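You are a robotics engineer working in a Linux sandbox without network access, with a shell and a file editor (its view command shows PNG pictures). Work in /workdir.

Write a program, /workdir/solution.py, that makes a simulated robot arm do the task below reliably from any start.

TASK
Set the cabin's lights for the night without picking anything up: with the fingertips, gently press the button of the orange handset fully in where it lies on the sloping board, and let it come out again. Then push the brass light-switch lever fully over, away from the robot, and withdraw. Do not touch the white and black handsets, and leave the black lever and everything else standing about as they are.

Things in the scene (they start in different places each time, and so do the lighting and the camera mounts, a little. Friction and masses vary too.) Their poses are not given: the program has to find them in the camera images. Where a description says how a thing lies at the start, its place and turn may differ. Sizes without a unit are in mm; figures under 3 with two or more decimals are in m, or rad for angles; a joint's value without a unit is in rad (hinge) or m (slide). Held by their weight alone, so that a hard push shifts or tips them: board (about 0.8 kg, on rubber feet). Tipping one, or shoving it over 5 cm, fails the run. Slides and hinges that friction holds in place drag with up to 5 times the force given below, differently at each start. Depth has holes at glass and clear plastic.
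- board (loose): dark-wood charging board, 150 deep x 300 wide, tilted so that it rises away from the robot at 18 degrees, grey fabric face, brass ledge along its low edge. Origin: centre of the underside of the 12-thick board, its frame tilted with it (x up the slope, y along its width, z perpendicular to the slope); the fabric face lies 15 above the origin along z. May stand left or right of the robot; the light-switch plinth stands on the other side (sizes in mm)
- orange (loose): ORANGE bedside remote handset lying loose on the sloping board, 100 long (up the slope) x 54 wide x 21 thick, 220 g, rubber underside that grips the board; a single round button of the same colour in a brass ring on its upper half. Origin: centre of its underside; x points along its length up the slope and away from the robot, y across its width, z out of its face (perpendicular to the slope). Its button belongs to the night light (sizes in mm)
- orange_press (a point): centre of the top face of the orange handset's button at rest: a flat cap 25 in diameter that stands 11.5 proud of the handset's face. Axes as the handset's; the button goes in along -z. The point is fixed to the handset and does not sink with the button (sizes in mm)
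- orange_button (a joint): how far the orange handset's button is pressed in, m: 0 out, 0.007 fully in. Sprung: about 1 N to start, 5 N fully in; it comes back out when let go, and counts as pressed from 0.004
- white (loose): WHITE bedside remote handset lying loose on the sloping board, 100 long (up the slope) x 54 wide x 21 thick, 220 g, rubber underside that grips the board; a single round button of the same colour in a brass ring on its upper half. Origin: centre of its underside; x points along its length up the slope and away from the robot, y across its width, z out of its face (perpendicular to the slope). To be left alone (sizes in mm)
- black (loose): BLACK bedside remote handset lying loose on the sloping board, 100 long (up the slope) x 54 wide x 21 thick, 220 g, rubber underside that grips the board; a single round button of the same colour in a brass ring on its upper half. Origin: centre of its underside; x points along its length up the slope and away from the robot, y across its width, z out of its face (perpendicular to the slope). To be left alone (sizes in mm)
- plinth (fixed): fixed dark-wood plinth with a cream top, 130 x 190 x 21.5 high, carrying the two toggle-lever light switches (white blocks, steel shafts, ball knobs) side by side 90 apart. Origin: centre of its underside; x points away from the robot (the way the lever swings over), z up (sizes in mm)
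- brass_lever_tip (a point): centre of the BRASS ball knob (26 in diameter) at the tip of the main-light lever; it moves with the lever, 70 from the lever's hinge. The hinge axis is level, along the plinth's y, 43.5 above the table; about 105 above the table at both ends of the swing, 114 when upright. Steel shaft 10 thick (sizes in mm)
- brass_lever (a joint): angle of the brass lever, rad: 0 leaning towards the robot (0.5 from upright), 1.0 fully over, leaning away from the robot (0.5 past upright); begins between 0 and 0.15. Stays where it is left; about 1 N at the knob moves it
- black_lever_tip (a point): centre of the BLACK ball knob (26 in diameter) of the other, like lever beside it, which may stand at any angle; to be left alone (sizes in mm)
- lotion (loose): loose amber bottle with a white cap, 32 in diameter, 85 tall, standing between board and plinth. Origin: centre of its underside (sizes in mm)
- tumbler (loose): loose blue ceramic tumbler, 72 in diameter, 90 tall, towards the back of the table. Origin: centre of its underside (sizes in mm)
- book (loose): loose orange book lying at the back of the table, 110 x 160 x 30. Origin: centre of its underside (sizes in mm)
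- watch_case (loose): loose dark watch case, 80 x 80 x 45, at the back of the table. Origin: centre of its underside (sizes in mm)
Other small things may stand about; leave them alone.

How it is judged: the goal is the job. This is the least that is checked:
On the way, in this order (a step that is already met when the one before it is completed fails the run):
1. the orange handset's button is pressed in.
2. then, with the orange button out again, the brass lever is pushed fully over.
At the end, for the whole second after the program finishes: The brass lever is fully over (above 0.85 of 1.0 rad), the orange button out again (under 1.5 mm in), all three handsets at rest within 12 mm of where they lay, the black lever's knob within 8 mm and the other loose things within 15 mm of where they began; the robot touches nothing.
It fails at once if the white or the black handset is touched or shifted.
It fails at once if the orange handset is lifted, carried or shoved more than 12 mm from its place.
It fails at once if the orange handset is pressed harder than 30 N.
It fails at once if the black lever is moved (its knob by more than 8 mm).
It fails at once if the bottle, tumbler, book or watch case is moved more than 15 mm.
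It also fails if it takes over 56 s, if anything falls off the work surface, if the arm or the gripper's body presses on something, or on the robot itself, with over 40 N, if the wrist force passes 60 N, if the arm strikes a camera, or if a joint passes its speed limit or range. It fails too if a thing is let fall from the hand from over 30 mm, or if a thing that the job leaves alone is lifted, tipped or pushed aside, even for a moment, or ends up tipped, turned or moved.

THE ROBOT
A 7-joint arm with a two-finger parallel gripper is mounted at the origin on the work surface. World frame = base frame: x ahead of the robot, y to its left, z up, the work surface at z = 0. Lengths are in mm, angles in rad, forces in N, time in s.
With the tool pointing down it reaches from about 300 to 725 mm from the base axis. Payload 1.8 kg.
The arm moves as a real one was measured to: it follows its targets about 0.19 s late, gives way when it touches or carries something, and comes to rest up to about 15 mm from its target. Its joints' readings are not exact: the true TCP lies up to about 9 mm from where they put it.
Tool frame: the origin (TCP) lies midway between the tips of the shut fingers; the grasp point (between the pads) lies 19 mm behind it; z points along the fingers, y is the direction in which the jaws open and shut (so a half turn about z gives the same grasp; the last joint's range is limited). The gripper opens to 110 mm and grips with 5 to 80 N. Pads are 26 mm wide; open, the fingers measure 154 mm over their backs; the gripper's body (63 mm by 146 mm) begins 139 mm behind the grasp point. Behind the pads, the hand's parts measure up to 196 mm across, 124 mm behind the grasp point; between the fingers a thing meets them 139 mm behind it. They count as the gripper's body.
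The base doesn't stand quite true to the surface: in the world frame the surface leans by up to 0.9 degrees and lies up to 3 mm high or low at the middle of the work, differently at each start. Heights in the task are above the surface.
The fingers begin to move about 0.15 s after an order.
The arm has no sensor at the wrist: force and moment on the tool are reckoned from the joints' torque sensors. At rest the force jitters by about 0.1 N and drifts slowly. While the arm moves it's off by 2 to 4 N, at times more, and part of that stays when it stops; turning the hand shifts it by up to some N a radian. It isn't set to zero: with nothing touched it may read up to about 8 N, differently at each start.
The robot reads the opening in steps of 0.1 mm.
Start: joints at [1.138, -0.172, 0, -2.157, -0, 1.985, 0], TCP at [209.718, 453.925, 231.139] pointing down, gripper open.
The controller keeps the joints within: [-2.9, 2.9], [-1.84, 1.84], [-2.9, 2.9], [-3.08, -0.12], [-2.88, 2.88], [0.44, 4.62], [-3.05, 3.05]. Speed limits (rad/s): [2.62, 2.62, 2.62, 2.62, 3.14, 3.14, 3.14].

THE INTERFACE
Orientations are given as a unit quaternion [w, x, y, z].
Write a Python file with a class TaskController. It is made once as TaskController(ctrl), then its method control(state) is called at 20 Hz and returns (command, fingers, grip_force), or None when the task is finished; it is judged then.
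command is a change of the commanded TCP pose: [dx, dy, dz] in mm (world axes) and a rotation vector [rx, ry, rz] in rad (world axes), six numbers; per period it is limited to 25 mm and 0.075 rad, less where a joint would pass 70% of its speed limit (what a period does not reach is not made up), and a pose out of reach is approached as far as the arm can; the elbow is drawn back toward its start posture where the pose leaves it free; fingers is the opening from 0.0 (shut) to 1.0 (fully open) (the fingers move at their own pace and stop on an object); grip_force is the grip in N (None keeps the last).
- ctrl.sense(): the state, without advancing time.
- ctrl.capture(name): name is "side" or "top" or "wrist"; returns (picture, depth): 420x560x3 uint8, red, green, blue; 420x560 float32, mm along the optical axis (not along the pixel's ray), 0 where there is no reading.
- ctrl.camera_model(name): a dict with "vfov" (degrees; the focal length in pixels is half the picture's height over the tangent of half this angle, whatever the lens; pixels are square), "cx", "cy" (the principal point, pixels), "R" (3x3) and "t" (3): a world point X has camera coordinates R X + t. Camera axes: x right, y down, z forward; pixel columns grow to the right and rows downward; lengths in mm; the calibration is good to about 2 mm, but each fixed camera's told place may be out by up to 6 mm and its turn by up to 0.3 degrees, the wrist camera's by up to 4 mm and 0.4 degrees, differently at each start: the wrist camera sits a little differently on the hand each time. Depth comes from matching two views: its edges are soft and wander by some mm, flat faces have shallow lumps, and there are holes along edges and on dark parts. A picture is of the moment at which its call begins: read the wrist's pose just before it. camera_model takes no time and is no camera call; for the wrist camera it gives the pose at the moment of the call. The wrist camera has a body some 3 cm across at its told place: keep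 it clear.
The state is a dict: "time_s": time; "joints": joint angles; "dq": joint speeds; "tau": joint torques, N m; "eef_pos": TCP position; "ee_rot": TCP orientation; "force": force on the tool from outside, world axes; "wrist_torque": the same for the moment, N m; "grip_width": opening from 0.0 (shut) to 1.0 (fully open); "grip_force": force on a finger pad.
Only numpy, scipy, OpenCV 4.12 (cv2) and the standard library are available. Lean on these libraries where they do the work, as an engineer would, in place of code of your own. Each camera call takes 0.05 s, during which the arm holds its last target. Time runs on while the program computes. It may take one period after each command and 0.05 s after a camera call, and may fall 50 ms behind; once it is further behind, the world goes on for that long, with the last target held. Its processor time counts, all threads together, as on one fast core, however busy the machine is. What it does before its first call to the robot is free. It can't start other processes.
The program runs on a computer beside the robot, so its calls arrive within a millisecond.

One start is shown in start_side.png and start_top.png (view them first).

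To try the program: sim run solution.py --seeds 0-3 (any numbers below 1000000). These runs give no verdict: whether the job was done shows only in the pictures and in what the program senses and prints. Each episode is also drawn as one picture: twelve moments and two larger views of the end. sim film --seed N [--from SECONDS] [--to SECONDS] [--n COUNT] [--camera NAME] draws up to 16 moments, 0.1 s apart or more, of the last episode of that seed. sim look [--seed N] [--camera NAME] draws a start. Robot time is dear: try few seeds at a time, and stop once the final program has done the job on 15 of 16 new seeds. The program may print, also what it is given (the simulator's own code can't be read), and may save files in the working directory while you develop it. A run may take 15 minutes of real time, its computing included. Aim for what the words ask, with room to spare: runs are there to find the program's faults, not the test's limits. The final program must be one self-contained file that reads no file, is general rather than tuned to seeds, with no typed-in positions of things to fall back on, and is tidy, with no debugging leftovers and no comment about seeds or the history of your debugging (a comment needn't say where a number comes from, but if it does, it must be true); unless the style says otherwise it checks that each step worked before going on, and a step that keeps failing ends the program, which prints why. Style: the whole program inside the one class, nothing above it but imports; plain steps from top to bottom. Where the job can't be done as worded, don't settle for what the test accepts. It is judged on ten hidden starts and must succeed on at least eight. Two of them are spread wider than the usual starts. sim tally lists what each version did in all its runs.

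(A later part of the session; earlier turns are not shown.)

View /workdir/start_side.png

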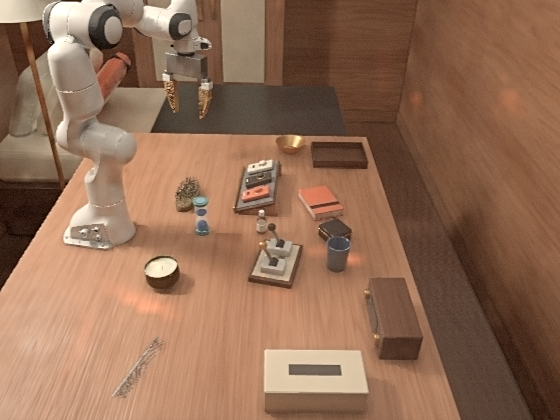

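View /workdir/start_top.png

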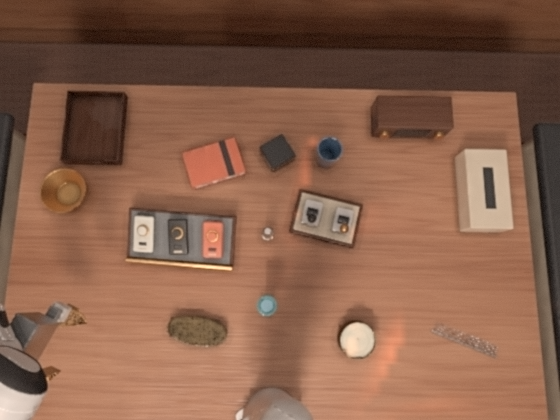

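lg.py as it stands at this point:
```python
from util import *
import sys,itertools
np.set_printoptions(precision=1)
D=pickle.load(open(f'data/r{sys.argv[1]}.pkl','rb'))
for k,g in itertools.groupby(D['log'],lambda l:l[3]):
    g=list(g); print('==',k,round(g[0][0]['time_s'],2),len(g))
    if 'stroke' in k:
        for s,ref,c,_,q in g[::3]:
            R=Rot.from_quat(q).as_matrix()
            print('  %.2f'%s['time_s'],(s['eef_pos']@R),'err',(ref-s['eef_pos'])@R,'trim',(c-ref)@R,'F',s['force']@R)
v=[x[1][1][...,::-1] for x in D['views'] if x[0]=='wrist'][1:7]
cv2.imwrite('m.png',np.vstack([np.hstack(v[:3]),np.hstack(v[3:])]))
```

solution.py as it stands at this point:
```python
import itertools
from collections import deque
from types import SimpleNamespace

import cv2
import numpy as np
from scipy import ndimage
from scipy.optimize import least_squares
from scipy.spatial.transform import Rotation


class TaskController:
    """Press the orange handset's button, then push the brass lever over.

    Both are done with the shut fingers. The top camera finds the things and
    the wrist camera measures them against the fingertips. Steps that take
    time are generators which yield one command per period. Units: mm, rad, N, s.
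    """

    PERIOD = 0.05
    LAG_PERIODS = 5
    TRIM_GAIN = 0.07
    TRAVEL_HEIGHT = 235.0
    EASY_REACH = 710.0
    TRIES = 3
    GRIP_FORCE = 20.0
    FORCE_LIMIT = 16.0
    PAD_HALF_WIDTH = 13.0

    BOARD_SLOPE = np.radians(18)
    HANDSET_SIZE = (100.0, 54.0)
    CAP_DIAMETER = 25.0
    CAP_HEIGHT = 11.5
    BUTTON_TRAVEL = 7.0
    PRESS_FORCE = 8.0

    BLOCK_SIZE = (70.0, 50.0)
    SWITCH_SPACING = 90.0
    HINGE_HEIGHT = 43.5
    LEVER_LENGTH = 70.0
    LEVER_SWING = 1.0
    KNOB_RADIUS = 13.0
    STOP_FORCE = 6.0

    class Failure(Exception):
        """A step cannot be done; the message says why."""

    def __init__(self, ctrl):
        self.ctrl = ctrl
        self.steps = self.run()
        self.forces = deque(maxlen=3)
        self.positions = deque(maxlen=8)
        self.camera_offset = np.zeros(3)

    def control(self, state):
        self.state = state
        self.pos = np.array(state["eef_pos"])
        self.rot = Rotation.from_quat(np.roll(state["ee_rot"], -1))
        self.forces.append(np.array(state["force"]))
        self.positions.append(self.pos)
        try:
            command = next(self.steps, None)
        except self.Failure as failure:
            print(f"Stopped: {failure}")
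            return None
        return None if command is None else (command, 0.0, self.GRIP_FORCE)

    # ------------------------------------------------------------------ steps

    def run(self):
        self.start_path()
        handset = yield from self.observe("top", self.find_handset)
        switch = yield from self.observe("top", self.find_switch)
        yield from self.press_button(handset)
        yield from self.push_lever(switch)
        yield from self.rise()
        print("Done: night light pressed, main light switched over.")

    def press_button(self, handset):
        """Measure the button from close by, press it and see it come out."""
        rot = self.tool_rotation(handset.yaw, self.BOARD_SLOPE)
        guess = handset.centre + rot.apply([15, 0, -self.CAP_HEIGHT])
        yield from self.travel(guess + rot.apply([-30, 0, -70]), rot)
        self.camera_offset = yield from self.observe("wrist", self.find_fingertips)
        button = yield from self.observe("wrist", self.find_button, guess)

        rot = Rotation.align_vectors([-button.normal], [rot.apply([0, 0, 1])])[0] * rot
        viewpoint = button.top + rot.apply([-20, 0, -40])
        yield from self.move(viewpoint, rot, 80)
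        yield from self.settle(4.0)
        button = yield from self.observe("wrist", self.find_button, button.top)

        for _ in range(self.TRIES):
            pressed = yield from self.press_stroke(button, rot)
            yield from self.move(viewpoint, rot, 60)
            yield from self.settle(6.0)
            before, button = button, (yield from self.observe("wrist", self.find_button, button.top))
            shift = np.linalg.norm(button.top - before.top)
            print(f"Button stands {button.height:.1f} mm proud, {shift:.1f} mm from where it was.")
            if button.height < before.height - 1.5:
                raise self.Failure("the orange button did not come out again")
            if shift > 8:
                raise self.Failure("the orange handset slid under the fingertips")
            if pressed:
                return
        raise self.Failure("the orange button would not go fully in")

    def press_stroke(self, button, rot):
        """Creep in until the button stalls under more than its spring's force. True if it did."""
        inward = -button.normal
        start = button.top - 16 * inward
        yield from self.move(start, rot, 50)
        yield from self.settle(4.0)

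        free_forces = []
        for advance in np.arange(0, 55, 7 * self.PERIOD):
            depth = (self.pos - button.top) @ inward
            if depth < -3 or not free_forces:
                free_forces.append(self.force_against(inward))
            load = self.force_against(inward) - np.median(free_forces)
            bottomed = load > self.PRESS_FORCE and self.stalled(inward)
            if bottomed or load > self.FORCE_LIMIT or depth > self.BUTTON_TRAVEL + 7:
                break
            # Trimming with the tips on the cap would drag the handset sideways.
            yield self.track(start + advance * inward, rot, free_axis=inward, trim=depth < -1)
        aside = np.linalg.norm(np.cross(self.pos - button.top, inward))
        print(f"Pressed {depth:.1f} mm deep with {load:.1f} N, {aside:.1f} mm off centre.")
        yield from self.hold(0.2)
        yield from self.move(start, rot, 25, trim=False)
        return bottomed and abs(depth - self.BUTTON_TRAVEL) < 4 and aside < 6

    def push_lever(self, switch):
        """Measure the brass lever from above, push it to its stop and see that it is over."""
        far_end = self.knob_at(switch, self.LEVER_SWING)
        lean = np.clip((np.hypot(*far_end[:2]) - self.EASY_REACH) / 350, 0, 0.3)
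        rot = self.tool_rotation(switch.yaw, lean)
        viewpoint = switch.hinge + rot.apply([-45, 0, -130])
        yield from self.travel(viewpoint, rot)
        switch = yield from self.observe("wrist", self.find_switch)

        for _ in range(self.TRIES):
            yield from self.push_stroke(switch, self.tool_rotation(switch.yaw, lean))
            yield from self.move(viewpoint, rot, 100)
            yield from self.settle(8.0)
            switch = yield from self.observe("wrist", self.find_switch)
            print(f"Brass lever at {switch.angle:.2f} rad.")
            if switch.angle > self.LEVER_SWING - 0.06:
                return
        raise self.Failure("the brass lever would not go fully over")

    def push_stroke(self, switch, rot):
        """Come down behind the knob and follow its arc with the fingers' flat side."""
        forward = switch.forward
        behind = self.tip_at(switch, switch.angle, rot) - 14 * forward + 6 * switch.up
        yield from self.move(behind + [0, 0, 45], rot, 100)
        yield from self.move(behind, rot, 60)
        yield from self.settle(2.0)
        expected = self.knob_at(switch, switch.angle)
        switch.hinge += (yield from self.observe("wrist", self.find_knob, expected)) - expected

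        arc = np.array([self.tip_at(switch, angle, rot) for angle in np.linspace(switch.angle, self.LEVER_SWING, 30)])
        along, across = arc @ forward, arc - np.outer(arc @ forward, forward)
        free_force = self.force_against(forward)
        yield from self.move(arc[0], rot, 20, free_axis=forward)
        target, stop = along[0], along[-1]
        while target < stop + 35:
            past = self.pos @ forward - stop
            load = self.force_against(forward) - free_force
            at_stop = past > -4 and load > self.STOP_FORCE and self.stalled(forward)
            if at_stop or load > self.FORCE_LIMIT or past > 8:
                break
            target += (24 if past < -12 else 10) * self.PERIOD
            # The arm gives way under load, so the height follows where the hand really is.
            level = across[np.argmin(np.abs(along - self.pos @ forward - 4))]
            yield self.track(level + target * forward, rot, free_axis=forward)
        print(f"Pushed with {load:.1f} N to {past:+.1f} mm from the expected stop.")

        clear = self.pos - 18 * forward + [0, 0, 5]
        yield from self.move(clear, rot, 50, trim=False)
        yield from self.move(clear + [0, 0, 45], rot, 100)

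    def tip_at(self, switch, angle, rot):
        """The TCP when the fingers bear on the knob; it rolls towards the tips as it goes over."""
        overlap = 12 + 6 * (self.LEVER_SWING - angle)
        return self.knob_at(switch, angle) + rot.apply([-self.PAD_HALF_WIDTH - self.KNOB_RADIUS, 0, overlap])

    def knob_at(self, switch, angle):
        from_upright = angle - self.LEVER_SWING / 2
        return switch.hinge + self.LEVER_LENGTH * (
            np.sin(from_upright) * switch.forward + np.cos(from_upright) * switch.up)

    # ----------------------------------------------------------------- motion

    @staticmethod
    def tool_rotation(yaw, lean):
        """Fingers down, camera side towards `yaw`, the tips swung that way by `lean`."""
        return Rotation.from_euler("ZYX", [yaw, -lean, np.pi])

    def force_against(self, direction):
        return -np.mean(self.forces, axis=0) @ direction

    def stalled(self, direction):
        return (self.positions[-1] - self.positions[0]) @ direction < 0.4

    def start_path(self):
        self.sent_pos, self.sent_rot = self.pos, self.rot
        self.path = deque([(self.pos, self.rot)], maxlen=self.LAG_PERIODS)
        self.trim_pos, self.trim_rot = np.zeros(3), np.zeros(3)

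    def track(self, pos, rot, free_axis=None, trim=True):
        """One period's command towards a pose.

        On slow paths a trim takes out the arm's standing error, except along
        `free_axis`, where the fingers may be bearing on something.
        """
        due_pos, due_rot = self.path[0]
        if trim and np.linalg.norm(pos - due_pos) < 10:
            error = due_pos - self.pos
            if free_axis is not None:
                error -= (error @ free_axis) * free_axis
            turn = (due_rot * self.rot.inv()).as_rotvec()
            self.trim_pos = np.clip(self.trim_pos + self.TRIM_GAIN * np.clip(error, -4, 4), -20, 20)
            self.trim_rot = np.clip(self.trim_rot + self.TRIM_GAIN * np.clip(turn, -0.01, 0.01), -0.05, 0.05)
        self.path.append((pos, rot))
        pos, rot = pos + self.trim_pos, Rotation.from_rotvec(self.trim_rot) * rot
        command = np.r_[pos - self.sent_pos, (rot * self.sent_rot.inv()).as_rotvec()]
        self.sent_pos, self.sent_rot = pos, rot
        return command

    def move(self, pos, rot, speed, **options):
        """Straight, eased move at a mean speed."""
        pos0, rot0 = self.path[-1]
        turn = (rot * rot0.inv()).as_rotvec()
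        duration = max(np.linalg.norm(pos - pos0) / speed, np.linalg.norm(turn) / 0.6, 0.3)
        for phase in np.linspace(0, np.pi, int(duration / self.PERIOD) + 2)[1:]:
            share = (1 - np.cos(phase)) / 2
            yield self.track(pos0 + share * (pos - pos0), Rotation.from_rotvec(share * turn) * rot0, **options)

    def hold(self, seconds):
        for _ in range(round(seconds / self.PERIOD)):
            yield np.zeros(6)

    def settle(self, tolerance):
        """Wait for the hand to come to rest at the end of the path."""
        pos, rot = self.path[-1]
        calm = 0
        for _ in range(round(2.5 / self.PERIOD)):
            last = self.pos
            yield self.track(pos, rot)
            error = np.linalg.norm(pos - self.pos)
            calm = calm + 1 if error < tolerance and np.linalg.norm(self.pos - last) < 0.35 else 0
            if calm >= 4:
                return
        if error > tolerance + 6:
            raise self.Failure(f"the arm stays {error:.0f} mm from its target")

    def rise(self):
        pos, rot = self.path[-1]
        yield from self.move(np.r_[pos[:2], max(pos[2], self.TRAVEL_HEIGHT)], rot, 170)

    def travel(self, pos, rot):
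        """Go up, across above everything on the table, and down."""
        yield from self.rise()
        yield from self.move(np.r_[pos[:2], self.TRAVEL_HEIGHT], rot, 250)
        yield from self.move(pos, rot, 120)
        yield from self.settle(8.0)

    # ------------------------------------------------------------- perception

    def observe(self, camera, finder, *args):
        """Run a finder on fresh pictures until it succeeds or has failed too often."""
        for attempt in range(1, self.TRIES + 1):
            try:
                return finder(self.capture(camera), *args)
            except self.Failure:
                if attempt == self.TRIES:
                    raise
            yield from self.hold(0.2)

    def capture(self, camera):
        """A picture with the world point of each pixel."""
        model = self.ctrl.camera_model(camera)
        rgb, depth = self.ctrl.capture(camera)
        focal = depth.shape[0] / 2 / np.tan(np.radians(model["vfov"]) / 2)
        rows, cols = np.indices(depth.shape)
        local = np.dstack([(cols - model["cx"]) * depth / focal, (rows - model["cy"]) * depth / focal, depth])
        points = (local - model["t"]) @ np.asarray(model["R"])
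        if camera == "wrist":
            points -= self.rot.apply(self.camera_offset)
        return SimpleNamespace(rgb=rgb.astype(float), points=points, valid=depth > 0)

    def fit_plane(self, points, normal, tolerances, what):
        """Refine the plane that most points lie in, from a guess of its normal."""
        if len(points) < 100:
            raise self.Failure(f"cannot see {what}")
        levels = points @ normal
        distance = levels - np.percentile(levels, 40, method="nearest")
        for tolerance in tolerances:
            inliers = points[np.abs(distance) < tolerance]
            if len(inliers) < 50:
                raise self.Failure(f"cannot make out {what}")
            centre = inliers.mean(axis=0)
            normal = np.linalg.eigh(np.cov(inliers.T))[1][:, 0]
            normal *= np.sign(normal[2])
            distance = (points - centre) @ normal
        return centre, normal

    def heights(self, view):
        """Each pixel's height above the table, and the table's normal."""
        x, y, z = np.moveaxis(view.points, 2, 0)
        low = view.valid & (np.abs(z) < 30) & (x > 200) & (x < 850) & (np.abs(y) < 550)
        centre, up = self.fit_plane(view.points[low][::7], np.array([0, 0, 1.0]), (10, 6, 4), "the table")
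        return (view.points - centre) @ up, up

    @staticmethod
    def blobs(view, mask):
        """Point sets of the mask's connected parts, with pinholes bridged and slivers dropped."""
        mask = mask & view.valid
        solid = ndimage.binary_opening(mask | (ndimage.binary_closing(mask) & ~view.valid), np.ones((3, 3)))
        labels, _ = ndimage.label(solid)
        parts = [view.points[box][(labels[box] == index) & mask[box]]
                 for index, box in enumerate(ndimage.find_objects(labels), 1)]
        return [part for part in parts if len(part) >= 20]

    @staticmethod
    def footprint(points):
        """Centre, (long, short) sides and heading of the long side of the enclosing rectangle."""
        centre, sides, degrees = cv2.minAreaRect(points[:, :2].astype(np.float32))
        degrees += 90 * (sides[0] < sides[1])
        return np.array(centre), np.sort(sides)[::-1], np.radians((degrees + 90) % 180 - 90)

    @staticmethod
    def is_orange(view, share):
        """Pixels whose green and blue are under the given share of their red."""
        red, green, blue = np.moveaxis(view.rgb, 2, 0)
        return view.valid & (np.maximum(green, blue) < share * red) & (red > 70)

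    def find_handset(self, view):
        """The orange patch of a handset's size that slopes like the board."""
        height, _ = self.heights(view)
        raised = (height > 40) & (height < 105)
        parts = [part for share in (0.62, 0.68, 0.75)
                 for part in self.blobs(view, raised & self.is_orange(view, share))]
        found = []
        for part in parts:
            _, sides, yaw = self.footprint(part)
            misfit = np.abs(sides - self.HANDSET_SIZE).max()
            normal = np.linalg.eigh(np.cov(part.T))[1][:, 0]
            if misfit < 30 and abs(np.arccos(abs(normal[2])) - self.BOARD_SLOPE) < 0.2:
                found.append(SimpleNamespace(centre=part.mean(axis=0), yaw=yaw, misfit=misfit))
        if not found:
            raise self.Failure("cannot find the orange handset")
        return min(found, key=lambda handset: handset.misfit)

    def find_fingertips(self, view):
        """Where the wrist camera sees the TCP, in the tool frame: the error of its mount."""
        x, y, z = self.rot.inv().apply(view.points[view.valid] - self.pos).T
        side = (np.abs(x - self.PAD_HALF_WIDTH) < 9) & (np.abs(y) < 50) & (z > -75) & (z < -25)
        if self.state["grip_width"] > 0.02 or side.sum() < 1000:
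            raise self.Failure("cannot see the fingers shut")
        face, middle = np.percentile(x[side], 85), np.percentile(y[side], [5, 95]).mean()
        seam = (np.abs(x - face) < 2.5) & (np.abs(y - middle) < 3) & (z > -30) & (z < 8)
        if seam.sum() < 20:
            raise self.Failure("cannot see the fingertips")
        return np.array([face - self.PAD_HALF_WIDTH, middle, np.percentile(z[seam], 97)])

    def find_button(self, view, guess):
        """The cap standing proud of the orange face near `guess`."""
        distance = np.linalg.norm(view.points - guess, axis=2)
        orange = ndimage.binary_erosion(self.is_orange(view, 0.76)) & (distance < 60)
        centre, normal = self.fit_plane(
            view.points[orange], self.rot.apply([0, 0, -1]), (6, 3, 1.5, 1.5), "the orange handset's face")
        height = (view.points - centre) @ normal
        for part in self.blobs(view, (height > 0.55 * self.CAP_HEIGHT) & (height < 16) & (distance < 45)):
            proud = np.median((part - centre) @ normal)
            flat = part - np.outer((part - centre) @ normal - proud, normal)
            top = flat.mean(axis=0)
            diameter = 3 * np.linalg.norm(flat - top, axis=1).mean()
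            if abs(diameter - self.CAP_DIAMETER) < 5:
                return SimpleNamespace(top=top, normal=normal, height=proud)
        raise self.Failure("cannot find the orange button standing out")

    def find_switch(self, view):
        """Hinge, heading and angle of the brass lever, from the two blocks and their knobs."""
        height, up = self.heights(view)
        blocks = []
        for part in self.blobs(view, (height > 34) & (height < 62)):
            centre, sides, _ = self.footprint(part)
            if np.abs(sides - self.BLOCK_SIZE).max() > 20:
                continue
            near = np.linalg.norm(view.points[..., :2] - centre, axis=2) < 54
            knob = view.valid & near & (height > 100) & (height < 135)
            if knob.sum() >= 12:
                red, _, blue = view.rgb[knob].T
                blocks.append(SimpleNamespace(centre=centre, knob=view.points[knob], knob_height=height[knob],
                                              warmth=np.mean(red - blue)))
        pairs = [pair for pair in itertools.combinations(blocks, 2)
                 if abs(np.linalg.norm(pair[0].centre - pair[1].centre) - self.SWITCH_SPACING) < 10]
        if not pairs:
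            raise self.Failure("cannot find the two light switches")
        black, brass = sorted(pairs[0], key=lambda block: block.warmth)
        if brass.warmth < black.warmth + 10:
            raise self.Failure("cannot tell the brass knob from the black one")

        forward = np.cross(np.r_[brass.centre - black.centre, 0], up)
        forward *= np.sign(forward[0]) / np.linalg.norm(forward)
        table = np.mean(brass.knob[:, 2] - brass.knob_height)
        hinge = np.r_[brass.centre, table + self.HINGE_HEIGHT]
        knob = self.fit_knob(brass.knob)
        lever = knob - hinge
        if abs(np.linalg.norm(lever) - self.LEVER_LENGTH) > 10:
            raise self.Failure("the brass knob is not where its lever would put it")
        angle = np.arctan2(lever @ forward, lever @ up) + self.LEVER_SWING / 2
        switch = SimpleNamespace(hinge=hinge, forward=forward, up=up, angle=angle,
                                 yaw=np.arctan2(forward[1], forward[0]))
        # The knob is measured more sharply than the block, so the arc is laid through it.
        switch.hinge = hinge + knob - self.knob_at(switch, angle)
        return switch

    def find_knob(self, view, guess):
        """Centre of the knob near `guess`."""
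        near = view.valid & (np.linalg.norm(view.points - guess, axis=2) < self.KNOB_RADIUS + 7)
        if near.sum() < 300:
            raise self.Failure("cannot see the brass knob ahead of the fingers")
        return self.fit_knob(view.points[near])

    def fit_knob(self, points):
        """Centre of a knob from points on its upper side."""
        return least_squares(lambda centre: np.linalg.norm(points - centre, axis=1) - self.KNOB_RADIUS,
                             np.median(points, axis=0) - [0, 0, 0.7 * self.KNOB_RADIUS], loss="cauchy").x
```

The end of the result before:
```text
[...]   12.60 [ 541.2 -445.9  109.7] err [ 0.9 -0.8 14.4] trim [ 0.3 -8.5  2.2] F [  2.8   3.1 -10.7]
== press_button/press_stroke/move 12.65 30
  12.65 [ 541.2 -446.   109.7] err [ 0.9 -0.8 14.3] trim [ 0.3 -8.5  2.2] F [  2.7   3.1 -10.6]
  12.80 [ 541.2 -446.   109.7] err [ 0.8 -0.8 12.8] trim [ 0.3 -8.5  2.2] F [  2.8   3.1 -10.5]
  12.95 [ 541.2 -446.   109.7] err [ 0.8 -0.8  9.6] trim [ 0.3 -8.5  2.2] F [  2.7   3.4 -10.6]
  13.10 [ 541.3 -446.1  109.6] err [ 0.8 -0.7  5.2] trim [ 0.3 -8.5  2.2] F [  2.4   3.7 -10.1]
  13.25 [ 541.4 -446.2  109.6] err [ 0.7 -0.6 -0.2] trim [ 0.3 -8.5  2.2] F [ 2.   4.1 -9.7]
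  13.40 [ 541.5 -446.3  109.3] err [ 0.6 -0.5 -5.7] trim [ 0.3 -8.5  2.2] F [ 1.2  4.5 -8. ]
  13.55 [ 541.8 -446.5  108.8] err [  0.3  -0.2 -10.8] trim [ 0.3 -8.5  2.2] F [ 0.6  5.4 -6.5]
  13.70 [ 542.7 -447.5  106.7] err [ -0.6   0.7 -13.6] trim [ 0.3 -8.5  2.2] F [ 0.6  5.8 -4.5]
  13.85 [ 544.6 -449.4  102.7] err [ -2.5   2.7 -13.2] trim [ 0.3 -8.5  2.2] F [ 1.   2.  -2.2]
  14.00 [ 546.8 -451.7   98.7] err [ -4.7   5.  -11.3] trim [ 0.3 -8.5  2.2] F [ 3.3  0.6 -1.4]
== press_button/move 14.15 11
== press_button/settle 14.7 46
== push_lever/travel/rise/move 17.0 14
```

```bash
cd /workdir; python3 - <<'E'
s=open('solution.py').read()
def rep(a,b):
    global s
    assert s.count(a)==1,a
    s=s.replace(a,b)
rep('''        yield from self.move(start, rot, 25, trim=False)
''','''
        # Joint friction reverses on the way out: the trim no longer fits, and the
        # hand tends up the slope. Unload without the trim, aiming a little downhill.
        self.drop_trim()
        unloaded = self.pos + rot.apply([-4, 0, 0])
        yield from self.move(unloaded, rot, 35, trim=False)
        yield from self.move(unloaded - 24 * inward, rot, 35, trim=False)
''')
rep('''    def track(self''','''    def drop_trim(self):
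        """Go on from the position last commanded, without a position trim."""
        self.path.append((self.sent_pos, self.path[-1][1]))
        self.trim_pos = np.zeros(3)

    def track(self''')
open('solution.py','w').write(s)
E
cat solution.py tail.txt > dev.py; for s in 104 101; do sim run dev.py --seeds $s; done | tee o.txt; for k in $(grep saved o.txt | awk '{print $2}'); do python3 lg.py $k | sed -n '/== press_button.press_stroke.hold/,/== push_lever/p' ; done
```

```text
seed 104: ran (32.6 s)
  peaks (forces smoothed over 0.04 s; joint_speed as a share of its limit): {'wrist_N': 8.94, 'joint_speed': 0.21}
  printed:
    Pressed 7.6 mm deep with 8.1 N, 0.2 mm off centre.
    Button stands 11.3 mm proud, 0.2 mm from where it was.
    Pushed with 6.1 N to +1.9 mm from the expected stop.
    Brass lever at 1.02 rad.
    Done: night light pressed, main light switched over.
    saved 21549 [-2.83883886 -1.7320606  -2.01418933]
seed 104 drawn, picture: /workdir/pics/film_44_104.png
1 run
seed 101: ran (34.5 s)
  peaks (forces smoothed over 0.04 s; joint_speed as a share of its limit): {'wrist_N': 9.69, 'joint_speed': 0.41}
  printed:
    Pressed 7.7 mm deep with 8.2 N, 0.2 mm off centre.
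    Button stands 11.3 mm proud, 0.7 mm from where it was.
    Pushed with 6.1 N to +2.4 mm from the expected stop.
    Brass lever at 1.02 rad.
    Done: night light pressed, main light switched over.
    saved 22218 [-2.3133027  -0.46137713 -2.33688   ]
seed 101 drawn, picture: /workdir/pics/film_45_101.png
1 run
== press_button/press_stroke/hold 11.95 4
  11.95 [ 670.9 -228.8  136. ] err [-0.2 -0.2 14.2] trim [ 4.6 -6.6  2.5] F [ -2.1   3.3 -11.4]
  12.10 [ 671.  -228.9  136. ] err [-0.2 -0.2 14.1] trim [ 4.6 -6.6  2.5] F [ -2.4   3.5 -11.7]
== press_button/press_stroke/move 12.15 26
  12.15 [ 670.9 -228.9  136. ] err [ 4.3 -6.6 16.3] trim [0. 0. 0.] F [ -2.3   3.5 -11.4]
  12.30 [ 670.9 -228.8  136. ] err [ 2.3 -5.1 12.4] trim [0. 0. 0.] F [ -2.2   3.5 -11.5]
  12.45 [ 671.  -228.8  136. ] err [-0.9 -2.5  6.1] trim [0. 0. 0.] F [ -2.2   3.4 -11.5]
  12.60 [ 671.1 -228.8  135.8] err [-3.6 -0.5  1.3] trim [0. 0. 0.] F [ -2.9   2.9 -10.1]
  12.75 [ 670.9 -228.7  135.4] err [-4.  -0.2  0.3] trim [0. 0. 0.] F [-1.5  1.9 -7.6]
  12.90 [ 671.  -228.6  134.3] err [-4.  -0.3 -2.7] trim [0. 0. 0.] F [-0.7  1.7 -6.3]
  13.05 [ 671.1 -228.6  132.9] err [-4.1 -0.2 -8.9] trim [0. 0. 0.] F [-1.1  2.  -5.3]
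  13.20 [ 671.3 -228.7  130.1] err [ -4.3  -0.2 -13.6] trim [0. 0. 0.] F [-1.1  2.1 -3. ]
  13.35 [ 672.8 -228.7  125.6] err [ -5.8  -0.2 -13.3] trim [0. 0. 0.] F [-0.2  2.  -1.4]
== press_button/move 13.45 10
== press_button/settle 13.95 32
== push_lever/travel/rise/move 15.55 14
== press_button/press_stroke/hold 14.45 4
  14.45 [491.4 460.   93.5] err [-0.2 -0.  15.8] trim [0.8 7.3 1.4] F [ 3.1  3.8 -7.1]
  14.60 [491.5 460.   93.5] err [-0.2 -0.  15.8] trim [0.8 7.3 1.4] F [ 2.9  3.6 -7.6]
== press_button/press_stroke/move 14.65 26
  14.65 [491.4 460.   93.5] err [ 0.6  7.1 17. ] trim [0. 0. 0.] F [ 2.9  3.7 -7.6]
  14.80 [491.4 460.   93.5] err [-0.5  5.4 12.9] trim [0. 0. 0.] F [ 2.8  3.7 -7.7]
  14.95 [491.5 460.   93.4] err [-2.3  2.7  6.4] trim [0. 0. 0.] F [ 3.2  3.7 -7.3]
  15.10 [491.5 460.1  93.2] err [-3.8  0.4  1.4] trim [0. 0. 0.] F [ 2.9  3.7 -6.4]
  15.25 [491.6 460.1  93. ] err [-4.1 -0.1  0.2] trim [0. 0. 0.] F [ 2.8  4.2 -3.8]
  15.40 [491.5 460.1  92.4] err [-4.1 -0.1 -3.4] trim [0. 0. 0.] F [ 2.4  4.4 -3.5]
  15.55 [491.6 460.2  91.2] err [-4.2 -0.2 -9.7] trim [0. 0. 0.] F [ 2.5  3.5 -2.2]
  15.70 [491.7 460.5  88.4] err [ -4.3  -0.5 -14.4] trim [0. 0. 0.] F [ 1.8  4.1 -0.4]
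  15.85 [493.2 462.4  83.5] err [ -5.8  -2.4 -13.7] trim [0. 0. 0.] F [3.2 4.6 1.5]
== press_button/move 15.95 10
== press_button/settle 16.45 30
== push_lever/travel/rise/move 17.95 15
```

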